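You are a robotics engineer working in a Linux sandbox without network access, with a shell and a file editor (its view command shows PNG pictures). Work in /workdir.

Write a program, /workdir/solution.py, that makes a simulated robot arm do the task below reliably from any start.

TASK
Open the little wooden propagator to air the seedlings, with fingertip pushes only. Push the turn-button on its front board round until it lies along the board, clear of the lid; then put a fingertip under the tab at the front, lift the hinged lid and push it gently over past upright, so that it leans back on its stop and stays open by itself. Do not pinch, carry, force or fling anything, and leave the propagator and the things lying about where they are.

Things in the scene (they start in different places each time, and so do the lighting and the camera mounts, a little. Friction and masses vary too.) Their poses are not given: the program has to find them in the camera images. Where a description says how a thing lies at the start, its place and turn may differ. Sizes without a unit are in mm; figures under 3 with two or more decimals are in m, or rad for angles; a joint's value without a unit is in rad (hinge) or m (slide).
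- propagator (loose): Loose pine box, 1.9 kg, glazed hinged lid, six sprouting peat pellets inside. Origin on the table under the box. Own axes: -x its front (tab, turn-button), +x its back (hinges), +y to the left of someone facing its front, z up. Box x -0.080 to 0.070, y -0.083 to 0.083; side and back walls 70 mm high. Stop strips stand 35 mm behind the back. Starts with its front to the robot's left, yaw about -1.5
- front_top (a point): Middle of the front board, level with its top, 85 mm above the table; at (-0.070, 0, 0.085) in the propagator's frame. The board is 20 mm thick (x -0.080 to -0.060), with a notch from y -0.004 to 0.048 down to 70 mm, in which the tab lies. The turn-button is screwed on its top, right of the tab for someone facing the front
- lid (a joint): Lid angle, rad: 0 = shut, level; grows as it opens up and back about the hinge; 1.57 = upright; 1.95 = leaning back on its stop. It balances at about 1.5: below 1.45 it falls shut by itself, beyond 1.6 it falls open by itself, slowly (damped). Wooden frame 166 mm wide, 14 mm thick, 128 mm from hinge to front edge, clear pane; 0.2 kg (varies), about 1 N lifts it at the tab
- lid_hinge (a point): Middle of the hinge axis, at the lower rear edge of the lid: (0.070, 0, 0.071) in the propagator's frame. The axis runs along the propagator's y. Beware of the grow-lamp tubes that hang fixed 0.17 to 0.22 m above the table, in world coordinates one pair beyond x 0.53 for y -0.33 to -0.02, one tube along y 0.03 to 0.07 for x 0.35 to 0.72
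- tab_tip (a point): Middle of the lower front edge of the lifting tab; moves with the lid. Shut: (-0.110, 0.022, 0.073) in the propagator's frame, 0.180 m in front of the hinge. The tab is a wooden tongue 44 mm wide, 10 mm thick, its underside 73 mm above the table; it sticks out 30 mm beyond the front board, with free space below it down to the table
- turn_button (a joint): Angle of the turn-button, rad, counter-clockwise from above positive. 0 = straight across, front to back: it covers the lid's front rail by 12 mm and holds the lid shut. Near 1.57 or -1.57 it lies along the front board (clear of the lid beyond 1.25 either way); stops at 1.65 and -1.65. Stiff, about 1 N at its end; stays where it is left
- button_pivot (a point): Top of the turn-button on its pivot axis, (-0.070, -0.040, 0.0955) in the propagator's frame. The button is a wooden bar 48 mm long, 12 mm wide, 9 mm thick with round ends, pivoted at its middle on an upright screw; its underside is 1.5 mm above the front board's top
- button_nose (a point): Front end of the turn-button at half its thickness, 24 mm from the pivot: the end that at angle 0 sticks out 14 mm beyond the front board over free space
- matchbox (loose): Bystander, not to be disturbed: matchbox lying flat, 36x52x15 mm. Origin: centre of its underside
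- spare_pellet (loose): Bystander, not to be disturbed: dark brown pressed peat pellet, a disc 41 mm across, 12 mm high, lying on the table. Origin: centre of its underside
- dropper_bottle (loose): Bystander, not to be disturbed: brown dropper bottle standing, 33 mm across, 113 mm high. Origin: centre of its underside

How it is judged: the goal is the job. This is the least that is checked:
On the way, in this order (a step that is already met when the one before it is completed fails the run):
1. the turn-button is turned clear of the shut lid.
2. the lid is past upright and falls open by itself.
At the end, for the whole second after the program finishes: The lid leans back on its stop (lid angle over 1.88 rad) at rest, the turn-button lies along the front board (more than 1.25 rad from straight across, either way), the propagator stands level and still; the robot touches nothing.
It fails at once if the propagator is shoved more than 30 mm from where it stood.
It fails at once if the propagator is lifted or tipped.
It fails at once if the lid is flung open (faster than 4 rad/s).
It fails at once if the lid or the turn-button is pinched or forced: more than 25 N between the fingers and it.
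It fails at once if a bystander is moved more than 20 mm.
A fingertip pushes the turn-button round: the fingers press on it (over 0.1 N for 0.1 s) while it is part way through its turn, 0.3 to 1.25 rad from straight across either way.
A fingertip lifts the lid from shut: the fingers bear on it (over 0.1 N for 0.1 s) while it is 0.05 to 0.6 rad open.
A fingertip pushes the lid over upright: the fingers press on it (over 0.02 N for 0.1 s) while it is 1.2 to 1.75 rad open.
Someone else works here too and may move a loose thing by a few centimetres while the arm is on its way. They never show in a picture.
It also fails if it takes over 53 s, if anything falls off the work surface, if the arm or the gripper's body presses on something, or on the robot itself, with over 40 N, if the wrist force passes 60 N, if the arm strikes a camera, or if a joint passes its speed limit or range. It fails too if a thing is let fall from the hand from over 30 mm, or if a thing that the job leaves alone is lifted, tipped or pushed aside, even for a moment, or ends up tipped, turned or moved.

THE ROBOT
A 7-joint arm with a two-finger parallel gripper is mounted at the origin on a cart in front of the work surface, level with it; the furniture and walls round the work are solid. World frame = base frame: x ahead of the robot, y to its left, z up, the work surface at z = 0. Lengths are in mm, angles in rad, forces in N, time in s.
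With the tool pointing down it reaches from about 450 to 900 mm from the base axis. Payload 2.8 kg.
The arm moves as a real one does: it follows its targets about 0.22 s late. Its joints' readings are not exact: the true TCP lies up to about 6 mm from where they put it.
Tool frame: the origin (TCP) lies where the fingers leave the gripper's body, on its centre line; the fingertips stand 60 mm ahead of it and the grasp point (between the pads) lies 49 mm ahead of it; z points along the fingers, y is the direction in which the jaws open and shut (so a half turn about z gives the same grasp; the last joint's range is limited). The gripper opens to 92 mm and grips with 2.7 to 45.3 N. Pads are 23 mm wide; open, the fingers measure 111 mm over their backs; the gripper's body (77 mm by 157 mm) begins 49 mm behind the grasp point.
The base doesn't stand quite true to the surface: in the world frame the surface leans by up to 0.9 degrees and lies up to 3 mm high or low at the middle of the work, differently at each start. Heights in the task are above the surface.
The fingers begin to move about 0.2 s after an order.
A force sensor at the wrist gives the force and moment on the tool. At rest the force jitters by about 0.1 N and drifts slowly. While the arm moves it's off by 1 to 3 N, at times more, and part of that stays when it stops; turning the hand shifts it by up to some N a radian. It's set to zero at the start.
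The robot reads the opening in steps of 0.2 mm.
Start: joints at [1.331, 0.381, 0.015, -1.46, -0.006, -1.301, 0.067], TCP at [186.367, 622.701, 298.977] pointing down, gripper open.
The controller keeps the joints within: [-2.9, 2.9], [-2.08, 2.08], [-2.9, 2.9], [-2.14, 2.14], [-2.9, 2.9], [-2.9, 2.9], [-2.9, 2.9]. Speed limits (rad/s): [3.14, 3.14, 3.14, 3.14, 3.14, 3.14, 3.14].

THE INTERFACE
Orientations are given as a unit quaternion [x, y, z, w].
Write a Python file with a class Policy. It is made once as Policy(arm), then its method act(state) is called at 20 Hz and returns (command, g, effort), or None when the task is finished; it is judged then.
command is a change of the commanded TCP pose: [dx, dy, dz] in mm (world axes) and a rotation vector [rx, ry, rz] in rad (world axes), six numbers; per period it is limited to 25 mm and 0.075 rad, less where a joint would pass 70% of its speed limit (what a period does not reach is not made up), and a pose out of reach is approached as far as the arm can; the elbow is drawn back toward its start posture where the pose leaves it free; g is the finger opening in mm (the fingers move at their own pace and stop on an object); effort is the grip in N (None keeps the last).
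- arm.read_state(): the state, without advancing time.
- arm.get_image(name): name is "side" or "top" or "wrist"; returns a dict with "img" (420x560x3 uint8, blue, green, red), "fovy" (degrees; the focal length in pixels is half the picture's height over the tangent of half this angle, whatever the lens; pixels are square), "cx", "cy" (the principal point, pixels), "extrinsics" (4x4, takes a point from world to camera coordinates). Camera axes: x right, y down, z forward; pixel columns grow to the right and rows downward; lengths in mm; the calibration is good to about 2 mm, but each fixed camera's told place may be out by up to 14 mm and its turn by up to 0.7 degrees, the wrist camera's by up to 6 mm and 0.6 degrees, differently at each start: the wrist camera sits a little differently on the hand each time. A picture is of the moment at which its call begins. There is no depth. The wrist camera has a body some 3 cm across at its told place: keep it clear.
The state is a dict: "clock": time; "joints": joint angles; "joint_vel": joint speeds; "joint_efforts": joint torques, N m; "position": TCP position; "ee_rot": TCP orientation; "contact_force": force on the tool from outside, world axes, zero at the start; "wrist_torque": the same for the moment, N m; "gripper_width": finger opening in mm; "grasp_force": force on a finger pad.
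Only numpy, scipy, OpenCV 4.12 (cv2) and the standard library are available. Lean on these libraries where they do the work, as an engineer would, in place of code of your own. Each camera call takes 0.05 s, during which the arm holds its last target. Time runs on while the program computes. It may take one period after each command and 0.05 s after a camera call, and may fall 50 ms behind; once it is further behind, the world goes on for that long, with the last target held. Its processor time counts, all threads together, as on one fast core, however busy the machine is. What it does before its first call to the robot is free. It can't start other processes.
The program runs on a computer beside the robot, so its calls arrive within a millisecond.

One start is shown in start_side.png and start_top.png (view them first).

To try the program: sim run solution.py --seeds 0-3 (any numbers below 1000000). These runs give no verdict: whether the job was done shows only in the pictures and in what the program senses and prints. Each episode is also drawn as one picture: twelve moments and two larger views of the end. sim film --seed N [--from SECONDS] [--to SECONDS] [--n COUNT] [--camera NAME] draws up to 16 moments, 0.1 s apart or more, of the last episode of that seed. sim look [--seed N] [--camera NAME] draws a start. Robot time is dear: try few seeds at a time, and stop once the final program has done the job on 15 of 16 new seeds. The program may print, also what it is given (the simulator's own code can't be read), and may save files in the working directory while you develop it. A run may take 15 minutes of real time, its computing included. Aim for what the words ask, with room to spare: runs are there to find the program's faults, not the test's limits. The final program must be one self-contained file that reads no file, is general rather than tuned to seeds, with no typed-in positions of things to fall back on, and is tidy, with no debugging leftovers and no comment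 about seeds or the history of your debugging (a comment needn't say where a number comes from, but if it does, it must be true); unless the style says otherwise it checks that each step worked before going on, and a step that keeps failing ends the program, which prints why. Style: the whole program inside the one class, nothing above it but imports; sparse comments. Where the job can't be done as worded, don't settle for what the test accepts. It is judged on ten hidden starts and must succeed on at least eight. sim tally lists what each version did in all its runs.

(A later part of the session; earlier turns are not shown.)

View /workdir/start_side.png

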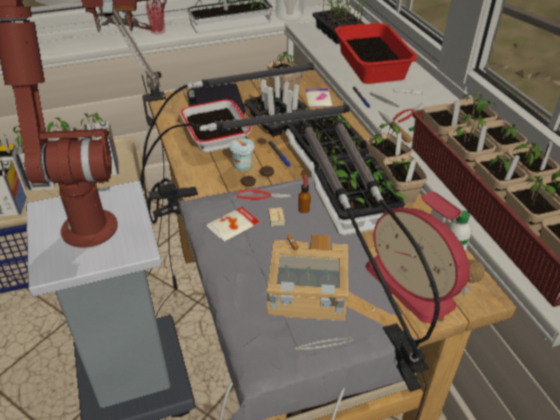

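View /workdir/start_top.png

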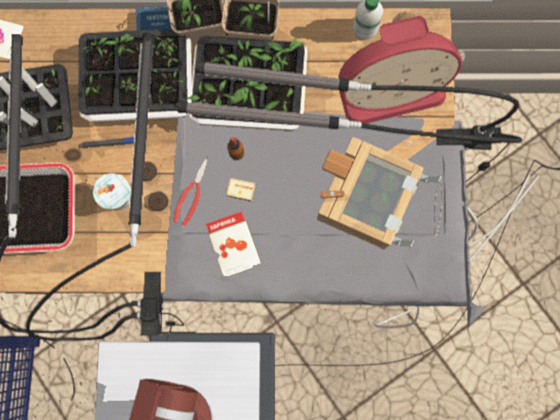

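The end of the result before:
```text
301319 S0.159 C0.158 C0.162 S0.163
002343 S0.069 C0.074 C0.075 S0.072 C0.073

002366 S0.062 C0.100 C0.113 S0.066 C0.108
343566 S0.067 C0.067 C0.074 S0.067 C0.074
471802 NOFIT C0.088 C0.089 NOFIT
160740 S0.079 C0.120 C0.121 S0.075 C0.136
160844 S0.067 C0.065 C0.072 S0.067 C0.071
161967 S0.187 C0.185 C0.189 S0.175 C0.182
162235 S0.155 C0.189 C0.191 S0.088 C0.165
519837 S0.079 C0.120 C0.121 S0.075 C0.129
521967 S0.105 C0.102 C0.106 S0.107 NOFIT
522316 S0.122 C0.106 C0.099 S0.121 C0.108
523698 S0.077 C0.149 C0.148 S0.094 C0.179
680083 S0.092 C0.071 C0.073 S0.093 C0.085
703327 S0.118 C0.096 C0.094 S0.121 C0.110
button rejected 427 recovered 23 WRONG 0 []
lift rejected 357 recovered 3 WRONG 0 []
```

```bash
cd /workdir; cat -n solution.py | sed -n 1,340p
```

```bash
cd /workdir; cat -n solution.py | sed -n 340,700p; cat dev/t_moved.py dev/cons.py dev/mk.py
```

```text
     1	import itertools
     2	
     3	import cv2
     4	import numpy as np
     5	from scipy.ndimage import map_coordinates
     6	from scipy.optimize import least_squares
     7	from scipy.spatial.distance import cdist
     8	from scipy.spatial.transform import Rotation
     9	from scipy.special import softmax
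    10	
    11	
    12	class Policy:
    13	    """Opens the propagator with fingertip pushes, guided by the wrist camera.
    14	
    15	    A pose is [x, y, z, tilt about x, tilt about y, yaw], in mm and rad. The hand's frame has
    16	    its origin between the fingertips, x toward the wrist camera and z up toward the wrist.
    17	    """
    18	
    19	    PERIOD = 0.05
    20	    LAST_START = 35.0
    21	    UP = np.array([0, 0, 1.0, 0, 0, 0])
    22	    FINGER_LENGTH = 60.0
    23	    OPEN = 92.0
    24	    # The hand as boxes (centre, half size): body and bracket; as balls: camera and wrist.
    25	    BODY = np.array([[(0, 0, 110), (23, 79, 50)], [(-40, 0, 92), (16, 16, 20)]])
    26	    BALLS = np.array([(74, 15, 144, 19)] + [(0, 0, z, 23) for z in (170, 195, 220, 245)])
    27	    # The fingers in use: 0 both, shut; 1 or -1 that one of the open pair.
    28	    FINGERS = {0: np.array([[(0, 0, 30), (12.3, 7.2, 30)]]),
    29	               1: np.array([[(0, y, 30), (12.3, 3.8, 30)] for y in (49.6, -49.6)]),
    30	               -1: np.array([[(0, y, 30), (12.3, 3.8, 30)] for y in (-49.6, 49.6)])}
    31	    # Fixed scenery as (end, end, radius): near lamp tube, its gooseneck, cross tube, seedling trays.
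    32	    SCENERY = [((565, -20, 188), (540, -310, 197), 15), ((538, -320, 197), (509, -600, 190), 11),
    33	               ((340, 50, 195), (720, 50, 195), 28), ((600, 0, 55), (600, -250, 55), 45)]
    34	    SAFE_HEIGHT = 275.0
    35	
    36	    # The propagator, in its own frame.
    37	    TOP = 85.0
    38	    HINGE = np.array([70.0, 0, 71])
    39	    PIVOT = np.array([-70.0, -40, 95.5])
    40	    # Edges of its top face and of its foot as (end, end, direction away from the wood).
    41	    TOP_EDGES = [((-76, 82.75), (66, 82.75), (0, 1)), ((-76, -82.75), (66, -82.75), (0, -1)),
    42	                 ((-34, 65.2), (44, 65.2), (0, -1)), ((-34, -65.2), (44, -65.2), (0, 1)),
    43	                 ((69.75, -24), (69.75, 24), (1, 0)), ((-38.5, -60), (-38.5, 60), (1, 0)),
    44	                 ((-79.75, 53), (-79.75, 79), (-1, 0)), ((-79.75, -79), (-79.75, -67), (-1, 0))]
    45	    FOOT_EDGES = [((-76, 83), (66, 83), (0, 1)), ((-76, -83), (66, -83), (0, -1)),
    46	                  ((-80, -79), (-80, -10), (-1, 0)), ((-80, 54), (-80, 79), (-1, 0))]
    47	    # The button is pushed until past DONE; the lid is lifted only when it is past CLEAR.
    48	    BUTTON_DONE, BUTTON_CLEAR = 1.42, 1.34
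    49	    LID_ON_STOP = 1.9
    50	
    51	    def __init__(self, arm):
    52	        self.arm = arm
    53	        self.state = None
    54	        self.pose = None
    55	        self.opening = self.OPEN
    56	        self.camera_shift = np.zeros(3)
    57	        self.survey_error = np.zeros(6)
    58	        self.doubted = np.zeros(6)
    59	        self.box = self.button = self.bottle = None
    60	        self.steps = self.job()
    61	
    62	    def act(self, state):
    63	        self.state = state
    64	        try:
    65	            return next(self.steps), self.opening, 10.0
    66	        except StopIteration:
    67	            print("Done: the lid leans on its stop.")
    68	        except RuntimeError as error:
    69	            print(f"Stopped at {state['clock']:.1f} s: {error}")
    70	        return None
    71	
    72	    # ---- The job
    73	
    74	    def job(self):
    75	        self.box = self.search_box(self.picture("top"), np.array([450.0, -200]), 400)
    76	        yield from self.leave_start()
    77	        trouble = "the way to the propagator took too long"
    78	        while self.state["clock"] < self.LAST_START:
    79	            yield from self.survey()
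    80	            if abs(self.button) < self.BUTTON_CLEAR:
    81	                yield from self.turn_button()
    82	                trouble = "the turn-button was not clear of the lid in time"
    83	            else:
    84	                trouble = yield from self.open_lid()
    85	                if trouble is None:
    86	                    return
    87	        raise RuntimeError(trouble)
    88	
    89	    def leave_start(self):
    90	        """Draws in before rising or swinging round, as a desk lamp hangs over the start."""
    91	        tool = Rotation.from_quat(self.state["ee_rot"])
    92	        heading = tool.apply([1, 0, 0])
    93	        self.pose = start = np.r_[self.fingertip(), 0, 0, np.arctan2(heading[1], heading[0])]
    94	        bearing = np.arctan2(start[1], start[0])
    95	        way = [start * [0.75, 0.75, 1, 1, 1, 1]]
    96	        way += [[370 * np.cos(a), 370 * np.sin(a), 265, 0, 0, start[5] + a - bearing]
    97	                for a in np.linspace(bearing, 0, 10)]
    98	        mount = self.picture("wrist")
    99	        fingertips = self.place(start, [(12, s * (self.state["gripper_width"] / 2 + 6.5), 0)
   100	                                        for s in (1, -1)])
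   101	        frames = []
   102	        for i, command in enumerate(self.travel(way + [self.survey_pose()])):
   103	            if i % 8 == 4 and len(frames) < 9:
   104	                frames.append(self.arm.get_image("wrist")["img"])
   105	            elif len(frames) == 9:
   106	                self.opening = 0.0
   107	            yield command
   108	        self.calibrate(mount, fingertips, np.mean(frames, axis=0))
   109	
   110	    def survey(self):
   111	        """Finds the propagator, its button's angle and the bottle from well above."""
   112	        self.opening = 0.0
   113	        for _ in range(3):
   114	            yield from self.travel([self.survey_pose()])
   115	            yield from self.settle()
   116	            view = self.picture("wrist")
   117	            aimed_at = self.box
   118	            self.box = self.search_box(view, self.box[:2], 220)
   119	            box = self.fit_box(view, self.box, spread=10.0)
   120	            if box is None or np.linalg.norm(box[:2] - aimed_at[:2]) > 45:
   121	                continue
   122	            self.button = self.button_angle(view, box)
   123	            if self.button is not None:
   124	                self.box = box + self.survey_error
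   125	                bottle = self.find_bottle(view, box)
   126	                if bottle is not None:
   127	                    self.bottle = bottle + self.survey_error[:2]
   128	                return
   129	        raise RuntimeError("the wrist camera cannot make out the shut propagator")
   130	
   131	    def look_close(self):
   132	        """Refines the propagator's pose from just above it; gives the view, or None if it has moved."""
   133	        yield from self.settle()
   134	        view = self.picture("wrist")
   135	        box = self.fit_box(view, self.box, spread=2.5)
   136	        if box is None:
   137	            # If a new survey has found it in the same place, it is only a poor view.
   138	            unmoved = np.linalg.norm(self.box[:2] - self.doubted[:2]) < 4
   139	            self.doubted = self.box
   140	            return view if unmoved else None
   141	        self.survey_error += box - self.box
   142	        self.box = box
   143	        return view
   144	
   145	    def look_at_button(self):
   146	        view = yield from self.look_close()
   147	        self.button = None if view is None else self.button_angle(view, self.box)
   148	
   149	    def turn_button(self):
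   150	        attitude = self.plan_button()
   151	        hover = self.button_paths(attitude)[0, 0] + 60 * self.UP
   152	        yield from self.travel([self.above(hover), hover])
   153	        yield from self.look_at_button()
   154	        raised = further = 0.0
   155	        for _ in range(3):
   156	            if self.button is None or abs(self.button) > self.BUTTON_DONE:
   157	                break
   158	            before = self.button
   159	            path = self.button_paths(attitude, further)[0] + raised * self.UP
   160	            yield from self.travel([path[0] + 35 * self.UP, path[0] + 14 * self.UP], 90)
   161	            in_place = yield from self.move(path[:1], 20, 4)
   162	            if in_place:
   163	                yield from self.move(path[1:-1], 18, 6)
   164	                yield from self.pause(0.4)
   165	            release = self.pose + path[-1] - path[-2] if in_place else self.pose
   166	            yield from self.travel([release, release + 40 * self.UP, hover], 90)
   167	            yield from self.look_at_button()
   168	            if not in_place:
   169	                raised += 2.5
   170	            elif self.button is not None and abs(self.button - before) < 0.05 and abs(before) < 1:
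   171	                raised -= 2.0
   172	            else:
   173	                further += 1.5
   174	        yield from self.travel([self.above(self.pose)])
   175	
   176	    def open_lid(self):
   177	        """Gives None once the lid rests on its stop, or else what went wrong."""
   178	        finger, hook = self.plan_lift()
   179	        self.opening = self.OPEN * abs(finger)
   180	        poses = self.lift_poses(hook, finger)[0]
   181	        hover = self.to_world(poses[0])
   182	        yield from self.travel([self.above(hover), hover])
   183	        trouble = "the propagator or the bottle is not where it was seen"
   184	        view = yield from self.look_close()
   185	        path = self.to_world(poses)
   186	        if view and not self.bottle_now_in_way(view, path, finger):
   187	            trouble = "the fingertip does not get under the tab"
   188	            yield from self.travel(path[:2], 80)
   189	            if (yield from self.move(path[2:3], 30, 4)):
   190	                yield from self.pause(0.2)
   191	                if (yield from self.move(path[3:], 58, 6.5)):
   192	                    return (yield from self.leave_lid())
   193	                trouble = "the lid resists being lifted"
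   194	                reached = np.argmin(np.linalg.norm(path - self.pose, axis=1))
   195	                yield from self.travel(path[reached:1:-1], 58)
   196	            yield from self.travel(path[1::-1], 60)
   197	        yield from self.travel([self.above(self.pose)])
   198	        return trouble
   199	
   200	    def bottle_now_in_way(self, view, path, finger):
   201	        bottle = self.find_bottle(view, self.box)
   202	        if bottle is None or (self.bottle is not None and np.linalg.norm(bottle - self.bottle) < 16):
   203	            return False
   204	        self.bottle = bottle
   205	        return self.room(path[None], finger)[0] < 8
   206	
   207	    def leave_lid(self):
   208	        """Backs away from the lid and watches until it rests on its stop."""
   209	        back = self.pose - np.r_[self.turn(self.box).apply([25, 0, -10]), 0, 0, 0]
   210	        yield from self.pause(0.3)
   211	        yield from self.travel([back, back + 80 * self.UP], 120)
   212	        self.opening = 0.0
   213	        yield from self.travel([self.survey_pose(40)])
   214	        before = 0.0
   215	        for _ in range(6):
   216	            yield from self.pause(0.5)
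   217	            angle = self.lid_angle(self.picture("wrist"))
   218	            if angle == 0:
   219	                return "the lid is still shut"
   220	            if angle > self.LID_ON_STOP and abs(angle - before) < 0.015:
   221	                return None
   222	            before = angle
   223	        raise RuntimeError(f"the lid is not at rest on its stop (seen at {angle:.2f} rad)")
   224	
   225	    # ---- Motion
   226	
   227	    def fingertip(self):
   228	        tool = Rotation.from_quat(self.state["ee_rot"])
   229	        return self.state["position"] + tool.apply([0, 0, self.FINGER_LENGTH])
   230	
   231	    def command(self, pose):
   232	        old, new = self.turn(self.pose), self.turn(pose)
   233	        tcp = [0, 0, self.FINGER_LENGTH]
   234	        shift = self.place(pose, tcp) - self.place(self.pose, tcp)
   235	        self.pose = pose
   236	        return np.r_[shift, (new * old.inv()).as_rotvec()]
   237	
   238	    def move(self, way, speed, force_limit):
   239	        """Follows the poses at a mean speed; backs off and returns False on meeting a force."""
   240	        way = np.vstack([self.pose, *way])
   241	        legs = np.diff(way, axis=0)
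   242	        along = np.r_[0, np.cumsum(np.maximum(np.linalg.norm(legs[:, :3], axis=1),
   243	                                              260 * np.linalg.norm(legs[:, 3:], axis=1)))]
   244	        duration = max(along[-1] / speed, 0.06 * np.sqrt(along[-1]))
   245	        u = np.linspace(0, 1, int(duration / self.PERIOD) + 2)
   246	        poses = np.column_stack([np.interp(along[-1] * u * u * (3 - 2 * u), along, c) for c in way.T])
   247	        rest = self.state["contact_force"]
   248	        # Turning the hand shifts the sensor's zero, so then only a quick rise counts.
   249	        forget = 0.1 if np.abs(legs[:, 3:]).sum() > 0.1 else 0.0
   250	        for i in range(1, len(poses)):
   251	            if np.linalg.norm(self.state["contact_force"] - rest) > force_limit:
   252	                for j in (3, 5, 7, 9):
   253	                    yield self.command(poses[max(i - j, 0)])
   254	                yield from self.pause(0.3)
   255	                return False
   256	            rest = rest + forget * (self.state["contact_force"] - rest)
   257	            yield self.command(poses[i])
   258	        return True
   259	
   260	    def travel(self, way, speed=220):
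   261	        if not (yield from self.move(way, speed, 12)):
   262	            raise RuntimeError("the hand met something on its way")
   263	
   264	    def pause(self, seconds):
   265	        for _ in range(round(seconds / self.PERIOD)):
   266	            yield np.zeros(6)
   267	
   268	    def settle(self):
   269	        """Lets the arm catch up, then takes out what it still falls short of its target."""
   270	        yield from self.pause(0.55)
   271	        short = self.pose[:3] - self.fingertip()
   272	        if np.linalg.norm(short) > 15:
   273	            raise RuntimeError("the arm does not reach its target")
   274	        yield np.r_[short, 0, 0, 0]
   275	
   276	    def above(self, pose):
   277	        return pose + (self.SAFE_HEIGHT - pose[2]) * self.UP
   278	
   279	    def survey_pose(self, x=-65):
   280	        return self.to_world(np.array([x, -5, 360, 0.15, 0, np.pi / 2]))
   281	
   282	    # ---- Geometry and planning
   283	
   284	    @staticmethod
   285	    def turn(pose):
   286	        angles = np.asarray(pose, float)[..., 3:]
   287	        return Rotation.from_rotvec(angles * [1, 1, 0]) * Rotation.from_rotvec(angles * [0, 0, 1])
   288	
   289	    def place(self, pose, points):
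   290	        return self.turn(pose).apply(points) + pose[:3]
   291	
   292	    def to_world(self, poses):
   293	        """Takes hand poses from the propagator's frame to the world."""
   294	        flat = poses.reshape(-1, 6)
   295	        angles = Rotation.from_euler("z", self.box[5]).apply(flat[:, 3:]) + [0, 0, self.box[5]]
   296	        return np.c_[self.place(self.box, flat[:, :3]), angles].reshape(poses.shape)
   297	
   298	    @staticmethod
   299	    def line(a, b, step):
   300	        return np.linspace(a, b, int(np.linalg.norm(np.subtract(a, b)) / step) + 2)
   301	
   302	    def corners(self, poses, boxes):
   303	        """Corners of boxes on the hand, for each pose; a box's lower four come first."""
   304	        signs = np.array(list(itertools.product((-1, 1), repeat=3)))[:, ::-1]
   305	        points = (boxes[:, :1] + boxes[:, 1:] * signs).reshape(-1, 3)
   306	        return points @ self.turn(poses).as_matrix().transpose(0, 2, 1) + poses[:, None, :3]
   307	
   308	    def gap(self, poses, points, parts, radii=0.0):
   309	        """For each hand pose, the least distance between the given parts and the points."""
   310	        local = np.float32((points - poses[:, None, :3]) @ self.turn(poses).as_matrix())
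   311	        gaps = []
   312	        for centre, half in np.float32(parts):
   313	            out = np.maximum(np.abs(local - centre) - half, 0)
   314	            gaps.append((np.sqrt(np.einsum("ijk,ijk->ij", out, out)) - radii).min(axis=1))
   315	        return np.min(gaps, axis=0)
   316	
   317	    def wrist(self, poses):
   318	        """Middle of the wrist joint's housing, and the arm's room to reach the poses, about in mm.
   319	
   320	        Close to the base the elbow is fully bent and gains the last few cm by swinging aside.
   321	        """
   322	        hand = self.turn(poses)
   323	        axis = hand.apply([0, 0, 1])
   324	        centre = poses[:, :3] + 295 * axis
   325	        across = np.zeros(3)
   326	        for _ in range(3):
   327	            end = centre + 40 * across - [0, 0, 210.6]
   328	            span = np.linalg.norm(end, axis=1)
   329	            pitch = np.arcsin(end[:, 2] / span) - np.arccos(span / 971.5)
   330	            bearing = np.arctan2(end[:, 1], end[:, 0])
   331	            across = np.cross(axis, Rotation.from_euler("yz", np.c_[-pitch, bearing]).apply([1, 0, 0]))
   332	            bent = np.linalg.norm(across, axis=1)
   333	            left = np.c_[-np.sin(bearing), np.cos(bearing), 0 * bearing]
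   334	            across = across * np.sign(np.sum(across * left, axis=1))[:, None] + 0.15 * left
   335	            across /= np.linalg.norm(across, axis=1)[:, None]
   336	        twist = np.arccos(np.clip(np.sum(across * hand.apply([0, 1, 0]), axis=1), -1, 1))
   337	        twist = np.maximum(twist, np.abs(poses[:, 5] - bearing))
   338	        room = np.min([(span - 400) / 3.5, 7 + 35 * bent, 100 * (2.9 - twist)], axis=0)
   339	        return centre + 30 * across, room
   340
```

```text
   340	
   341	    def room(self, paths, finger):
   342	        """Least room along each path and the way down to it, counted up to an ample 22 mm."""
   343	        rods = list(self.SCENERY)
   344	        if self.bottle is not None:
   345	            x, y = self.bottle
   346	            rods += [((x, y, 10), (x, y, 55), 19), ((x, y, 70), (x, y, 85), 14), ((x, y, 95), (x, y, 108), 10)]
   347	        balls = np.array([(*p, r) for a, b, r in rods for p in self.line(a, b, 0.8 * r)])
   348	        centres, radii = balls[:, :3] + [0, 0, self.box[2]], balls[:, 3]
   349	        parts = np.vstack([self.FINGERS[finger], self.BODY])
   350	        overhead = paths[:, 0] * (1 - self.UP) + self.SAFE_HEIGHT * self.UP
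   351	        room = np.full(len(paths), 22.0)
   352	        for poses in [*paths.swapaxes(0, 1), *np.linspace(overhead, paths[:, 0], 6, endpoint=False)]:
   353	            fit = room > -12
   354	            if not fit.any():
   355	                break
   356	            poses = poses[fit]
   357	            housing, reach = self.wrist(poses)
   358	            hand = self.turn(poses)
   359	            rounds = [(housing, 60)] + [(poses[:, :3] + hand.apply(ball[:3]), ball[3]) for ball in self.BALLS]
   360	            room[fit] = np.min([room[fit], reach, self.gap(poses, centres, parts, radii)]
   361	                               + [(cdist(at, centres) - radii).min(axis=1) - r for at, r in rounds], axis=0)
   362	        return room
   363	
   364	    @staticmethod
   365	    def merit(room, penalty):
   366	        """Room comes first where it is scarce."""
   367	        return room + 4 * np.minimum(room - 10, 0) - penalty
   368	
   369	    def button_outline(self, angle, z):
   370	        side = self.line((-18, 6, z), (18, 6, z), 1.5)
   371	        arc = [(-18 - 6 * np.sin(a), 6 * np.cos(a), z) for a in np.linspace(0, np.pi, 14)]
   372	        half = np.vstack([side, arc])
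   373	        pose = np.r_[self.PIVOT[:2], 0, 0, 0, angle]
   374	        return self.place(pose, np.vstack([half, half * [-1, -1, 1]]))
   375	
   376	    def button_paths(self, attitudes, further=0.0):
   377	        """Per attitude: beside the button's nose, round with it just over the board, and off it."""
   378	        sense = 1.0 if self.button > 0 else -1.0
   379	        poses = np.c_[np.zeros((len(attitudes), 3)), attitudes]
   380	        height = self.TOP + 3 - self.corners(poses, self.FINGERS[0])[:, :, 2].min(axis=1)
   381	        path = []
   382	        for angle in np.linspace(self.button, sense * 1.52, 10):
   383	            nose = -np.array([np.cos(angle), np.sin(angle), 0])
   384	            push = sense * np.array([np.sin(angle), -np.cos(angle), 0])
   385	            outline = np.vstack([self.button_outline(angle, z) for z in (92.5, 95.5)])
   386	            poses[:, :3] = self.PIVOT + 21 * nose - 30 * push
   387	            poses[:, 2] = height
   388	            for _ in range(5):
   389	                poses[:, :3] += self.gap(poses, outline, self.FINGERS[0])[:, None] * push
   390	            push = np.r_[push, 0, 0, 0]
   391	            if not path:
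   392	                path.append(poses - 5 * push)
   393	            path.append(poses + further * push)
   394	        path.append(poses - 6 * push)
   395	        return self.to_world(np.stack(path, axis=1))
   396	
   397	    def plan_button(self):
   398	        """A near-upright hand attitude that keeps a flat of the fingertip to the front board."""
   399	        leans = [(0, 0)] + [(-t * np.sin(a), t * np.cos(a)) for t in (0.1, 0.17, 0.24, 0.31)
   400	                            for a in np.arange(12) * np.pi / 6]
   401	        attitudes = np.array([(*lean, yaw * np.pi / 2) for lean in leans for yaw in range(-1, 3)])
   402	        slope = np.ptp(self.corners(np.c_[attitudes * 0, attitudes], self.FINGERS[0])[:, :4, 2], axis=1)
   403	        attitudes, slope = attitudes[slope < 4.5], slope[slope < 4.5]
   404	        # The camera sees the propagator best from over the lid.
   405	        penalty = 1.5 * slope + 2 * np.abs(attitudes[:, 2])
   406	        room = self.room(self.button_paths(attitudes)[:, ::2], 0)
   407	        best = self.merit(room, penalty).argmax()
   408	        if room[best] < 0:
   409	            raise RuntimeError("there is no room to push the turn-button")
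   410	        return attitudes[[best]]
   411	
   412	    def hooks(self):
   413	        """Ways to slant a finger under the tab: point on its rim, rim direction, hand attitude."""
   414	        rims = [(-110, y, 73, 0, 1, 0) for y in (10, 22, 34)]
   415	        rims += [(x, y, 73, sense, 0, 0) for x in (-101, -96) for y, sense in ((44, 1), (0, -1))]
   416	        tilts = (0, 0.12, 0.24, 0.36, 0.48, 0.6, 0.72)
   417	        return np.array([(*rim, about_x, -about_y, yaw * np.pi / 8) for rim in rims
   418	                         for about_x in np.union1d(tilts, np.negative(tilts)) for about_y in tilts
   419	                         for yaw in range(-3, 11) if np.hypot(about_x, about_y) < 0.8])
   420	
   421	    def lift_poses(self, hooks, finger):
   422	        """Per hook, hand poses in the propagator's frame.
   423	
   424	        The finger slides in under the tab, rises to its rim and carries that round the hinge.
   425	        While the finger is steep to the lid the rim only slips toward the tip, so it cannot wedge.
   426	        """
   427	        rim, along, attitude = np.hsplit(hooks, 3)
   428	        poses = np.c_[np.zeros_like(rim), attitude]
   429	        axis = self.turn(poses).apply([0, 0, 1])
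   430	        facing = np.cross(along, axis)
   431	        facing /= np.linalg.norm(facing, axis=1)[:, None]
   432	        tip = self.corners(poses, self.FINGERS[finger])[:, :4]
   433	        lead = np.einsum("ijk,ij->ik", tip, softmax(np.einsum("ijk,ik->ij", tip, facing + [0.15, 0, 0]), axis=1))
   434	        most_slip = np.where(along[:, 1:2] == 0, [0, 3, 3], [8, 0, 8])
   435	        path = []
   436	        for angle in np.linspace(0, 1.8, 19):
   437	            lid = Rotation.from_euler("y", angle)
   438	            shaft = lid.inv().apply(axis)
   439	            centring = np.clip(0.35 - shaft[:, 2], 0, 0.5) * (22 - rim[:, 1])
   440	            shaft[:, 2] = np.maximum(shaft[:, 2], 0)
   441	            shaft /= np.linalg.norm(shaft, axis=1)[:, None]
   442	            slip = np.interp(angle, (0, 0.5, 1.0, 1.4), (0, 1, 1, 0.5)) * most_slip * shaft
   443	            on_lid = rim - 24 * shaft + slip + np.outer(centring, [0, 1, 0])
   444	            path.append(lid.apply(on_lid - self.HINGE) + self.HINGE - lead)
   445	        under = path[0] - np.outer(4.5 / facing[:, 2], [0, 0, 1])
   446	        path = np.stack([under + 90 * axis + [0, 0, 20], under + 55 * axis, under] + path, axis=1)
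   447	        return np.dstack([path, np.broadcast_to(attitude[:, None], path.shape)])
   448	
   449	    def clear_of_box(self, poses, finger):
   450	        """Whether the hand, a finger under the tab, is clear of the propagator and of low things."""
   451	        parts = np.vstack([self.FINGERS[finger], self.BODY])
   452	        x, y, z = self.corners(poses, parts).T
   453	        clear = (np.max([-80 - x, np.abs(y) - 83, z - self.TOP], axis=0).min(axis=0) > 7) & (z.min(axis=0) > 24)
   454	        rims = [[(-80, 0, z), (-110, 0, z), (-110, 44, z), (-80, 44, z)] for z in (73, 83)]
   455	        rims += [[(0, -83, 85), (-80, -83, 85), (-80, 83, 85), (0, 83, 85)]]
   456	        rims += [[(-80, y, 20), (-80, y, 85)] for y in (-83, 83)]
   457	        points = [self.line(a, b, 4) for rim in rims for a, b in zip(rim, rim[1:])]
   458	        points = np.vstack(points + [self.button_outline(self.button, self.PIVOT[2])[::5]])
   459	        clear[clear] = ((self.gap(poses[clear], points, parts[:1]) > 3.8)
   460	                        & (self.gap(poses[clear], points, parts[1:]) > 7))
   461	        return clear
   462	
   463	    def rate_hooks(self, hooks, finger):
   464	        """(merit, room, finger, hook) of each hook that gets well under the tab."""
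   465	        slant = -np.sum(hooks[:, 3:5] * hooks[:, 6:8], axis=1)
   466	        x, y, _ = (hooks[:, :3] - 24 * self.turn(hooks[:, 3:]).apply([0, 0, 1])).T
   467	        on_rim = np.where(hooks[:, 4] == 0, hooks[:, 0] + 110, 22 - np.abs(hooks[:, 1] - 22))
   468	        good = (slant > 0.33) & (np.min([x + 110, y, 44 - y], axis=0) > 7.5) & (on_rim > 5)
   469	        # Shut fingers square to the tab's front, seen by the camera from over the lid, are best.
   470	        penalty = (np.abs(hooks[:, 1] - 22) / 8 + 4 * np.abs(hooks[:, 6]) + 12 * np.abs(slant - 0.55)
   471	                   + 2.5 * np.abs(hooks[:, 8]) + 2 * abs(finger))
   472	        poses = self.lift_poses(hooks, finger)[:, np.r_[0:12, 12:22:3]]
   473	        good &= self.clear_of_box(poses[:, 2], finger)
   474	        if not good.any():
   475	            return []
   476	        room = self.room(self.to_world(poses[good]), finger)
   477	        return list(zip(self.merit(room, penalty[good]), room, itertools.repeat(finger), hooks[good]))
   478	
   479	    def plan_lift(self):
   480	        """The best finger and hook of a coarse grid, refined by random steps if room is scarce."""
   481	        random = np.random.default_rng(0)
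   482	        grid = self.hooks()
   483	        grid = grid[np.sum(grid[:, 3:5] * grid[:, 6:8], axis=1) < -0.33]
   484	        rated = [entry for finger in self.FINGERS for entry in self.rate_hooks(grid, finger)]
   485	        for scale in (1.0, 0.7, 0.4, 0):
   486	            rated.sort(key=lambda entry: -entry[0])
   487	            _, room, finger, hook = rated[0]
   488	            if room > 10 or scale == 0:
   489	                break
   490	            for tried in self.FINGERS:
   491	                parents = [entry[3] for entry in rated if entry[2] == tried][:15]
   492	                hooks = np.repeat(parents, 20, axis=0)
   493	                hooks[:, :3] += hooks[:, 3:6] * random.normal(0, 4 * scale, (len(hooks), 1))
   494	                hooks[:, 6:] += random.normal(0, scale, (len(hooks), 3)) * [0.07, 0.07, 0.18]
   495	                rated += self.rate_hooks(hooks, tried)
   496	        if room < 0:
   497	            raise RuntimeError("there is no room to get a fingertip under the tab")
   498	        return finger, hook[None]
   499	
   500	    # ---- Vision
   501	
   502	    def picture(self, name):
   503	        view = dict(self.arm.get_image(name))
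   504	        focal = view["img"].shape[0] / 2 / np.tan(np.radians(view["fovy"]) / 2)
   505	        view["K"] = np.array([[focal, 0, view["cx"]], [0, focal, view["cy"]], [0, 0, 1]])
   506	        view["E"] = np.array(view["extrinsics"])[:3]
   507	        view["bgr"] = view["img"].astype(np.float32)
   508	        view["clear"] = np.ones(view["img"].shape[:2], np.uint8)
   509	        if name == "wrist":
   510	            view["E"][:, 3] += self.camera_shift
   511	            pose = np.r_[self.fingertip(), self.pose[3:]]
   512	            for side in (-1, 1):
   513	                finger = np.array([(14, -1, -1), (-14, -1, -1), (14, 9, -1), (14, 12, 58), (-14, -1, 58)], float)
   514	                finger[:, 1] = side * (finger[:, 1] + self.state["gripper_width"] / 2)
   515	                outline = np.int32(self.project(view, self.place(pose, finger)))
   516	                cv2.fillConvexPoly(view["clear"], cv2.convexHull(outline), 0)
   517	            view["clear"][outline[3, 1] - 5:] = 0
   518	        # Colour ratios, which shadows hardly change.
   519	        blue, green, red = cv2.split(view["bgr"])
   520	        wood = np.minimum(red - blue, 2 * (green - blue)) / (red + green + blue + 20)
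   521	        view["wood"] = cv2.GaussianBlur(np.clip(wood, 0, 0.2), (0, 0), 0.8)
   522	        view["red"] = cv2.GaussianBlur((red - green) / (red + green + 10), (0, 0), 0.8)
   523	        return view
   524	
   525	    @staticmethod
   526	    def project(view, points, shift=0.0):
   527	        rays = (points @ view["E"][:, :3].T + view["E"][:, 3] + shift) @ view["K"].T
   528	        return rays[..., :2] / rays[..., 2:]
   529	
   530	    @staticmethod
   531	    def eye(view):
   532	        return -view["E"][:, :3].T @ view["E"][:, 3]
   533	
   534	    @staticmethod
   535	    def sample(view, image, pixels):
   536	        """Image values at the pixels; NaN outside the picture and behind the hand."""
   537	        image = np.where(view["clear"], image, np.nan)
   538	        return map_coordinates(image, [pixels[..., 1], pixels[..., 0]], order=1, cval=np.nan)
   539	
   540	    def calibrate(self, view, fingertips, blend):
   541	        """Places the wrist camera on the hand by the fingertips' outer corners in a blend of pictures."""
   542	        _, green, red = cv2.split(blend)
   543	        mask = np.uint8((green < 0.5 * np.median(green[:250])) & (red > 1.2 * green))
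   544	        labels = cv2.connectedComponents(mask)[1]
   545	        hand = np.isin(labels, labels[330][mask[330] > 0])
   546	        seen = []
   547	        for (u, v), outer in zip(np.int32(self.project(view, fingertips)), (np.min, np.max)):
   548	            window = hand[v - 35:v + 60, u - 65:u + 65]
   549	            top = np.argmax(window.sum(axis=1) >= 4)
   550	            rows = window[top + 2:top + 20]
   551	            if top == 0 or not rows.any(axis=1).all():
   552	                raise RuntimeError("the wrist camera cannot make out the fingertips")
   553	            edge = [outer(np.flatnonzero(row)[:, None] + [-0.5, 0.5]) for row in rows]
   554	            seen.append((u - 65 + np.polyfit(np.arange(len(rows)) + 2.5, edge, 1)[1], v - 35 + top - 0.5))
   555	        self.camera_shift = least_squares(
   556	            lambda shift: (self.project(view, fingertips, shift) - seen).ravel(), np.zeros(3)).x
   557	
   558	    def search_box(self, view, centre, span):
   559	        """Rough pose: matches the propagator's wooden top to the view flattened at its height."""
   560	        step, half = 2.5, 50
   561	        axis = np.arange(-span, span, step)
   562	        x, y = np.meshgrid(centre[0] + axis, centre[1] + axis)
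   563	        wood = self.sample(view, view["wood"], self.project(view, np.dstack([x, y, x * 0 + self.TOP])))
   564	        wood = np.float32(np.nan_to_num(wood, nan=0.05))
   565	        x, y = np.meshgrid(*[np.arange(-half, half + 1) * step] * 2)
   566	        frame = (np.abs(x + 5) < 75) & (np.abs(y) < 83) & ~((np.abs(x - 6) < 44) & (np.abs(y) < 65))
   567	        shape = np.float32(frame | ((np.abs(x + 95) < 15) & (np.abs(y - 22) < 22)))
   568	        found = []
   569	        for yaw in -1.5 + np.arange(-0.8, 0.81, 0.04):
   570	            spin = cv2.getRotationMatrix2D((half, half), -np.degrees(yaw), 1)
   571	            scores = cv2.matchTemplate(wood, cv2.warpAffine(shape, spin, shape.shape), cv2.TM_CCOEFF_NORMED)
   572	            _, score, _, (i, j) = cv2.minMaxLoc(scores)
   573	            found.append((score, centre[0] + axis[i + half], centre[1] + axis[j + half], 0, 0, 0, yaw))
   574	        if max(found)[0] < 0.4:
   575	            raise RuntimeError("the propagator is not in the picture")
   576	        return np.array(max(found)[1:])
   577	
   578	    def silhouette(self, eye):
   579	        """Points, with outward directions, on the edges that stand against the background."""
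   580	        top, foot = (np.array([(*p, z, *n, 0) for a, b, n in edges for p in self.line(a, b, step)])
   581	                     for edges, z, step in ((self.TOP_EDGES, self.TOP, 3), (self.FOOT_EDGES, 1.5, 6)))
   582	        model = [top[np.sum((eye - top[:, :3]) * top[:, 3:], axis=1) < 0],
   583	                 foot[np.sum((eye - foot[:, :3]) * foot[:, 3:], axis=1) > 20]]
   584	        # The tab's end shows only where the table lies behind it, not the front board.
   585	        if (-110 - eye[0]) * 74 / (eye[2] - 74) < 24:
   586	            model.append([(-109.7, y, 74 if eye[0] < -110 else 82, -1, 0, 0) for y in range(4, 41, 2)])
   587	        return np.vstack(model)
   588	
   589	    def fit_box(self, view, guess, spread):
   590	        """Exact pose from its silhouette where the lamp does not hide it; None if the edges disagree."""
   591	        points, outward = np.hsplit(self.silhouette(self.turn(guess).inv().apply(self.eye(view) - guess[:3])), 2)
   592	        wood = view["wood"].copy()
   593	        for a, b, radius in self.SCENERY[:2]:
   594	            rod = self.line(a, b, 5) + [0, 0, guess[2]]
   595	            depth = rod @ view["E"][2, :3] + view["E"][2, 3]
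   596	            for centre, far in zip(self.project(view, rod[depth > 40]), depth[depth > 40]):
   597	                cv2.circle(wood, np.int32(centre), int(view["K"][0, 0] * (radius + 2) / far), np.nan, -1)
   598	        pivot = self.place(guess, self.PIVOT)
   599	
   600	        def pixels(pose, offset=0.0):
   601	            return self.project(view, self.place(pose, points + offset * outward))
   602	
   603	        def off_edge(pose):
   604	            return np.sum((pixels(pose) - edge) * normal, axis=1)
   605	
   606	        def misfit(pose):
   607	            return np.r_[np.tanh(2 * off_edge(pose)[found] / reach) * reach / 3,
   608	                         (self.place(pose, self.PIVOT) - pivot) / spread,
   609	                         pose[3:5] / 0.01, (pose[5] - guess[5]) / 0.03]
   610	
   611	        box = guess
   612	        for reach in (8, 4, 2):
   613	            per_mm = pixels(box, 1.0) - pixels(box)
   614	            normal = per_mm / np.linalg.norm(per_mm, axis=1)[:, None]
   615	            scan = pixels(box) + np.linspace(-reach, reach, 65)[:, None, None] * per_mm
   616	            fall = self.sample(view, wood, scan - normal) - self.sample(view, wood, scan + normal)
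   617	            visible = ~np.isnan(fall).any(axis=0)
   618	            fall = np.nan_to_num(fall)
   619	            edge = scan[fall.argmax(axis=0), np.arange(len(points))]
   620	            found = visible & (fall.max(axis=0) > 0.04)
   621	            box = least_squares(misfit, box, x_scale=[1, 1, 1, 0.01, 0.01, 0.01]).x
   622	        agrees = found & (np.abs(off_edge(box)) < 1.2)
   623	        for facing in (outward[:, :2] != 0).T:
   624	            if np.sum(agrees & facing) < 0.4 * np.sum(visible & facing) - 3:
   625	                return None
   626	        return box if self.tab_in_place(view, box) else None
   627	
   628	    def tab_in_place(self, view, box):
   629	        """Whether the corners of the tab that are in view are redder than the lid's front rail."""
   630	        corners = [(x, y, 83) for x in (-104, -65) for y in (6, 38)]
   631	        rail = [(-48, y, self.TOP) for y in range(-15, 70, 10)]
   632	        tab, rail = (self.sample(view, view["red"], self.project(view, self.place(box, points)))
   633	                     for points in (corners, rail))
   634	        return not np.any(tab < np.ma.median(np.ma.masked_invalid(rail)) + 0.025)
   635	
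   636	    def button_angle(self, view, box):
   637	        """Angle at which the bar is reddest against its surroundings; None if it is not there."""
   638	        along = np.r_[-20:-6:1.5, 7:21:1.5]
   639	        level = self.PIVOT[2] - 2
   640	        bar = np.array([(x, y, level) for x in along for y in np.linspace(-5, 5, 7)])
   641	        beside = np.array([(x, y, level) for x in along for y in (-10, -8.5, -7, 7, 8.5, 10)])
   642	        angles = np.arange(-157, 158) * 0.01
   643	        spins = Rotation.from_euler("z", angles).as_matrix().transpose(0, 2, 1)
   644	        redness = []
   645	        for points in (bar, beside):
   646	            world = self.place(box, (points @ spins + self.PIVOT * [1, 1, 0]).reshape(-1, 3))
   647	            values = self.sample(view, view["red"], self.project(view, world))
   648	            redness.append(np.ma.masked_invalid(values.reshape(len(angles), -1)).mean(axis=1))
   649	        contrast = (redness[0] - redness[1]).filled(0)
   650	        return angles[contrast.argmax()] if contrast.max() > 0.04 else None
   651	
   652	    def find_bottle(self, view, box):
   653	        """The bottle's place, by its amber body, black collar and red bulb; None if out of view."""
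   654	        blue, green, red = cv2.split(view["bgr"])
   655	        grey = np.median(view["bgr"])
   656	        amber = (green > 1.9 * blue) & (red > 1.35 * green)
   657	        black = red < 0.6 * grey
   658	        bulb = (red > 1.45 * green) & (green < 1.5 * blue)
   659	        x, y = np.meshgrid(np.arange(-300, -60, 2.5), np.arange(-180, 220, 2.5))
   660	        feet = self.place(box, np.c_[x.ravel(), y.ravel(), np.zeros(x.size)])
   661	        toward = self.eye(view) - feet
   662	        bearing = np.arctan2(toward[:, 1], toward[:, 0]) + np.linspace(-1.5, 1.5, 7)[:, None]
   663	        score = 1.0
   664	        for colour, radius, z in ((amber, 14.5, 55), (black & ~amber, 9, 80), (bulb, 3, 112)):
   665	            ring = np.dstack([radius * np.cos(bearing), radius * np.sin(bearing), z + 0 * bearing])
   666	            values = self.sample(view, np.float32(colour), self.project(view, feet + ring))
   667	            score = score * np.nan_to_num(values).mean(axis=0)
   668	        if score.max() < 0.15:
   669	            return None
   670	        near = np.linalg.norm(feet - feet[score.argmax()], axis=1) < 8
   671	        return np.average(feet[near, :2], axis=0, weights=score[near])
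   672	
   673	    def lid_angle(self, view):
   674	        """Angle, shut or past upright, at which the reddish tab's outline best fits the view."""
   675	        edges = [((-108, 22 + s * 22, 78), (-70, 22 + s * 22, 78), (0, s, 0)) for s in (1, -1)]
   676	        edges += [((-110, 3, 82), (-110, 41, 82), (-1, 0, 0))]
   677	        model = np.array([(*p, *n) for a, b, n in edges for p in self.line(a, b, 3)])
   678	        angles = np.r_[0, 1.5:2.1:0.01]
   679	        spins = Rotation.from_euler("y", angles).as_matrix().transpose(0, 2, 1)
   680	        redness = np.clip(view["red"], 0.04, 0.2)
   681	        score = np.zeros(len(angles))
   682	        for aside in (-4, -2, 0, 2, 4):
   683	            fall = 0.0
   684	            for offset in (-3, -1.5, 1.5, 3):
   685	                points = (model[:, :3] + offset * model[:, 3:] - self.HINGE) @ spins + self.HINGE + [0, aside, 0]
   686	                pixels = self.project(view, self.place(self.box - self.survey_error, points.reshape(-1, 3)))
   687	                fall = fall - np.sign(offset) * self.sample(view, redness, pixels)
   688	            score = np.maximum(score, np.nan_to_num(fall).reshape(len(angles), -1).mean(axis=1))
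   689	        if score.max() < 0.05:
   690	            raise RuntimeError("the wrist camera cannot make out the lid")
   691	        return angles[score.argmax()]
from show import *
from multiprocessing import Pool
class A:
    def get_image(s,n): return s.v
def one(f):
    log,pics,shift,cal=pickle.load(open(f,'rb'));rng=np.random.default_rng(1)
    if len(pics)<6: return '',[]
    a=A();p=Policy(a);p.camera_shift=shift;s=f[-10:-4];out=[]
    for i in range(2,min(len(pics),7)):
        n,p.state,p.pose,p.box,a.v=pics[i];v=p.picture(n);p.bottle=None;high=p.pose[2]>330
        b=p.fit_box(v,p.search_box(v,p.box[:2],220) if high else p.box,10. if high else 2.5)
        if b is None: s+=' NOFIT';continue
        p.box=b;g=lambda P:p.sample(v,v['red'],p.project(v,p.place(b,P)));s+=(' S' if high else ' C')+'%.3f'%(np.nanmin(g([(x, y, 83) for x in (-104, -65) for y in (6, 38)]))-np.nanmedian(g([(-48, y, 85) for y in range(-15, 70, 10)])))
        if not high and i!=4:
            for k in range(30):
                d=rng.uniform(8,50);t=rng.uniform(0,6.28) if k%3 else b[5]+k*np.pi/2+rng.normal(0,.1);g=b+[d*np.cos(t),d*np.sin(t),0,0,0,rng.normal(0,.1)*(k%2)]
                r=p.fit_box(v,g,2.5)
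                if r is not None and i==3 and p.button_angle(v,r) is None: r=None
                out.append((i==3,d,-1 if r is None else np.linalg.norm(p.place(r,[-90,0,80])-p.place(b,[-90,0,80]))))
    return s,out
res=Pool(4).map(one,sorted(glob.glob('data/r_*')));O=np.array([o for r in res for o in r[1]])
for r in res: print(r[0])
for k,nm in((1,'button'),(0,'lift')):
    o=O[O[:,0]==k];print(nm,'rejected',(o[:,2]<0).sum(),'recovered',((o[:,2]>=0)&(o[:,2]<3)).sum(),'WRONG',(o[:,2]>=3).sum(),o[o[:,2]>=3][:,1:].round().tolist())
from show import *
class A:
    def get_image(s,n): return s.v
E1=[];E2=[]
for f in sorted(glob.glob('data/r_*')):
    log,pics,shift,cal=pickle.load(open(f,'rb'))
    if len(pics)<6: continue
    a=A();p=Policy(a);p.camera_shift=shift;ref=None;s=f[-10:-4];sv=None
    for i in range(2,len(pics)):
        n,p.state,p.pose,p.box,a.v=pics[i];v=p.picture(n)
        if p.pose[2]>330:
            if p.turn(p.box).inv().apply(p.pose[:3]-p.box[:3])[0]>20 or (i>6 and f[-8:-4]=='2366'): continue
            b=p.fit_box(v,p.search_box(v,p.box[:2],220),10.);k='S'
        else: b=p.fit_box(v,p.box if ref is None else refb,2.5);k='C'
        if b is None: s+=f' {k}:None';continue
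        t=p.place(b,[-110,22,73])
        if k=='C' and ref is None: ref=t;refb=b;s+=f' S0:{(sv-t).round(1)}';E1.append(sv-t)
        elif ref is None: sv=t
        else:
            s+=f' {k}:{(t-ref).round(1)}'
            if k=='S':E1.append(t-ref)
            elif i>5:E2.append(t-ref)
    print(s)
print('survey rms',np.sqrt(np.mean(np.square(E1),0)),np.mean(E1,0),'lift close rms',np.sqrt(np.mean(np.square(E2),0)),np.mean(E2,0))
import sys
# dev wrapper: solution + logging (+ optional job override)
s=open('/workdir/solution.py').read()
s+='''

import pickle, time
Base=Policy
class Policy(Base):
    def __init__(self,arm):
        self.log=[];self.pics=[];self.tag=int(time.time()*1000);np.set_printoptions(precision=2,suppress=True,linewidth=200)
        super().__init__(arm)
    def act(self,st):
        r=super().act(st)
        self.log.append((st,None if self.pose is None else self.pose.copy()))
        if r is None: pickle.dump((self.log,self.pics,self.camera_shift,getattr(self,'cal',None)),open('/workdir/dev/data/r_%d.pkl'%self.tag,'wb'));print('tag',self.tag)
        return r
    def say(self,*a): print('%.1f'%self.state['clock'],*a)
    def picture(self,n):
        v=super().picture(n);self.pics.append((n,self.state,self.pose,self.box,{k:v[k] for k in ('img','fovy','cx','cy','extrinsics')}));return v
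    def calibrate(self,v,f,b):
        self.cal=(f,b.astype(np.float32));super().calibrate(v,f,b);self.say('shift',self.camera_shift)
    def fit_box(self,v,g,spread):
        r=super().fit_box(v,g,spread);self.say('fit',r,None if r is None else (r-g));return r
    def button_angle(self,v,b):
        r=super().button_angle(v,b);self.say('button',r);return r
    def find_bottle(self,v,b):
        r=super().find_bottle(v,b);self.say('bottle',None if r is None else self.turn(b).inv().apply(np.r_[r,0]-b[:3]));return r
    def lid_angle(self,v):
        r=super().lid_angle(v);self.say('lid',r);return r
    def plan_button(self):
        r=super().plan_button();P=self.button_paths(r)[0];self.say('btn',r,self.room(P[None],0),self.wrist(P)[1].min().round());return r
    def plan_lift(self):
        r=super().plan_lift();P=self.to_world(self.lift_poses(r[1],r[0]));self.say('lift',r,self.room(P,r[0]),self.wrist(P[0])[1].min().round());return r
    def move(self,way,speed,lim):
        n=len(self.log);f0=self.state['contact_force'];r=yield from super().move(way,speed,lim)
        F=[np.linalg.norm(l[0]['contact_force']-f0) for l in self.log[n:]]
        if F and (lim<12 or not r or max(F)>6): self.say('move',speed,lim,r,'maxF %.1f'%max(F),'q',self.state['joints'],'err %.1f'%(np.linalg.norm(self.fingertip()-self.pose[:3])))
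        return r
'''
if len(sys.argv)>1: s+=open(sys.argv[1]).read()
open('/workdir/dev/dbg.py','w').write(s)
```

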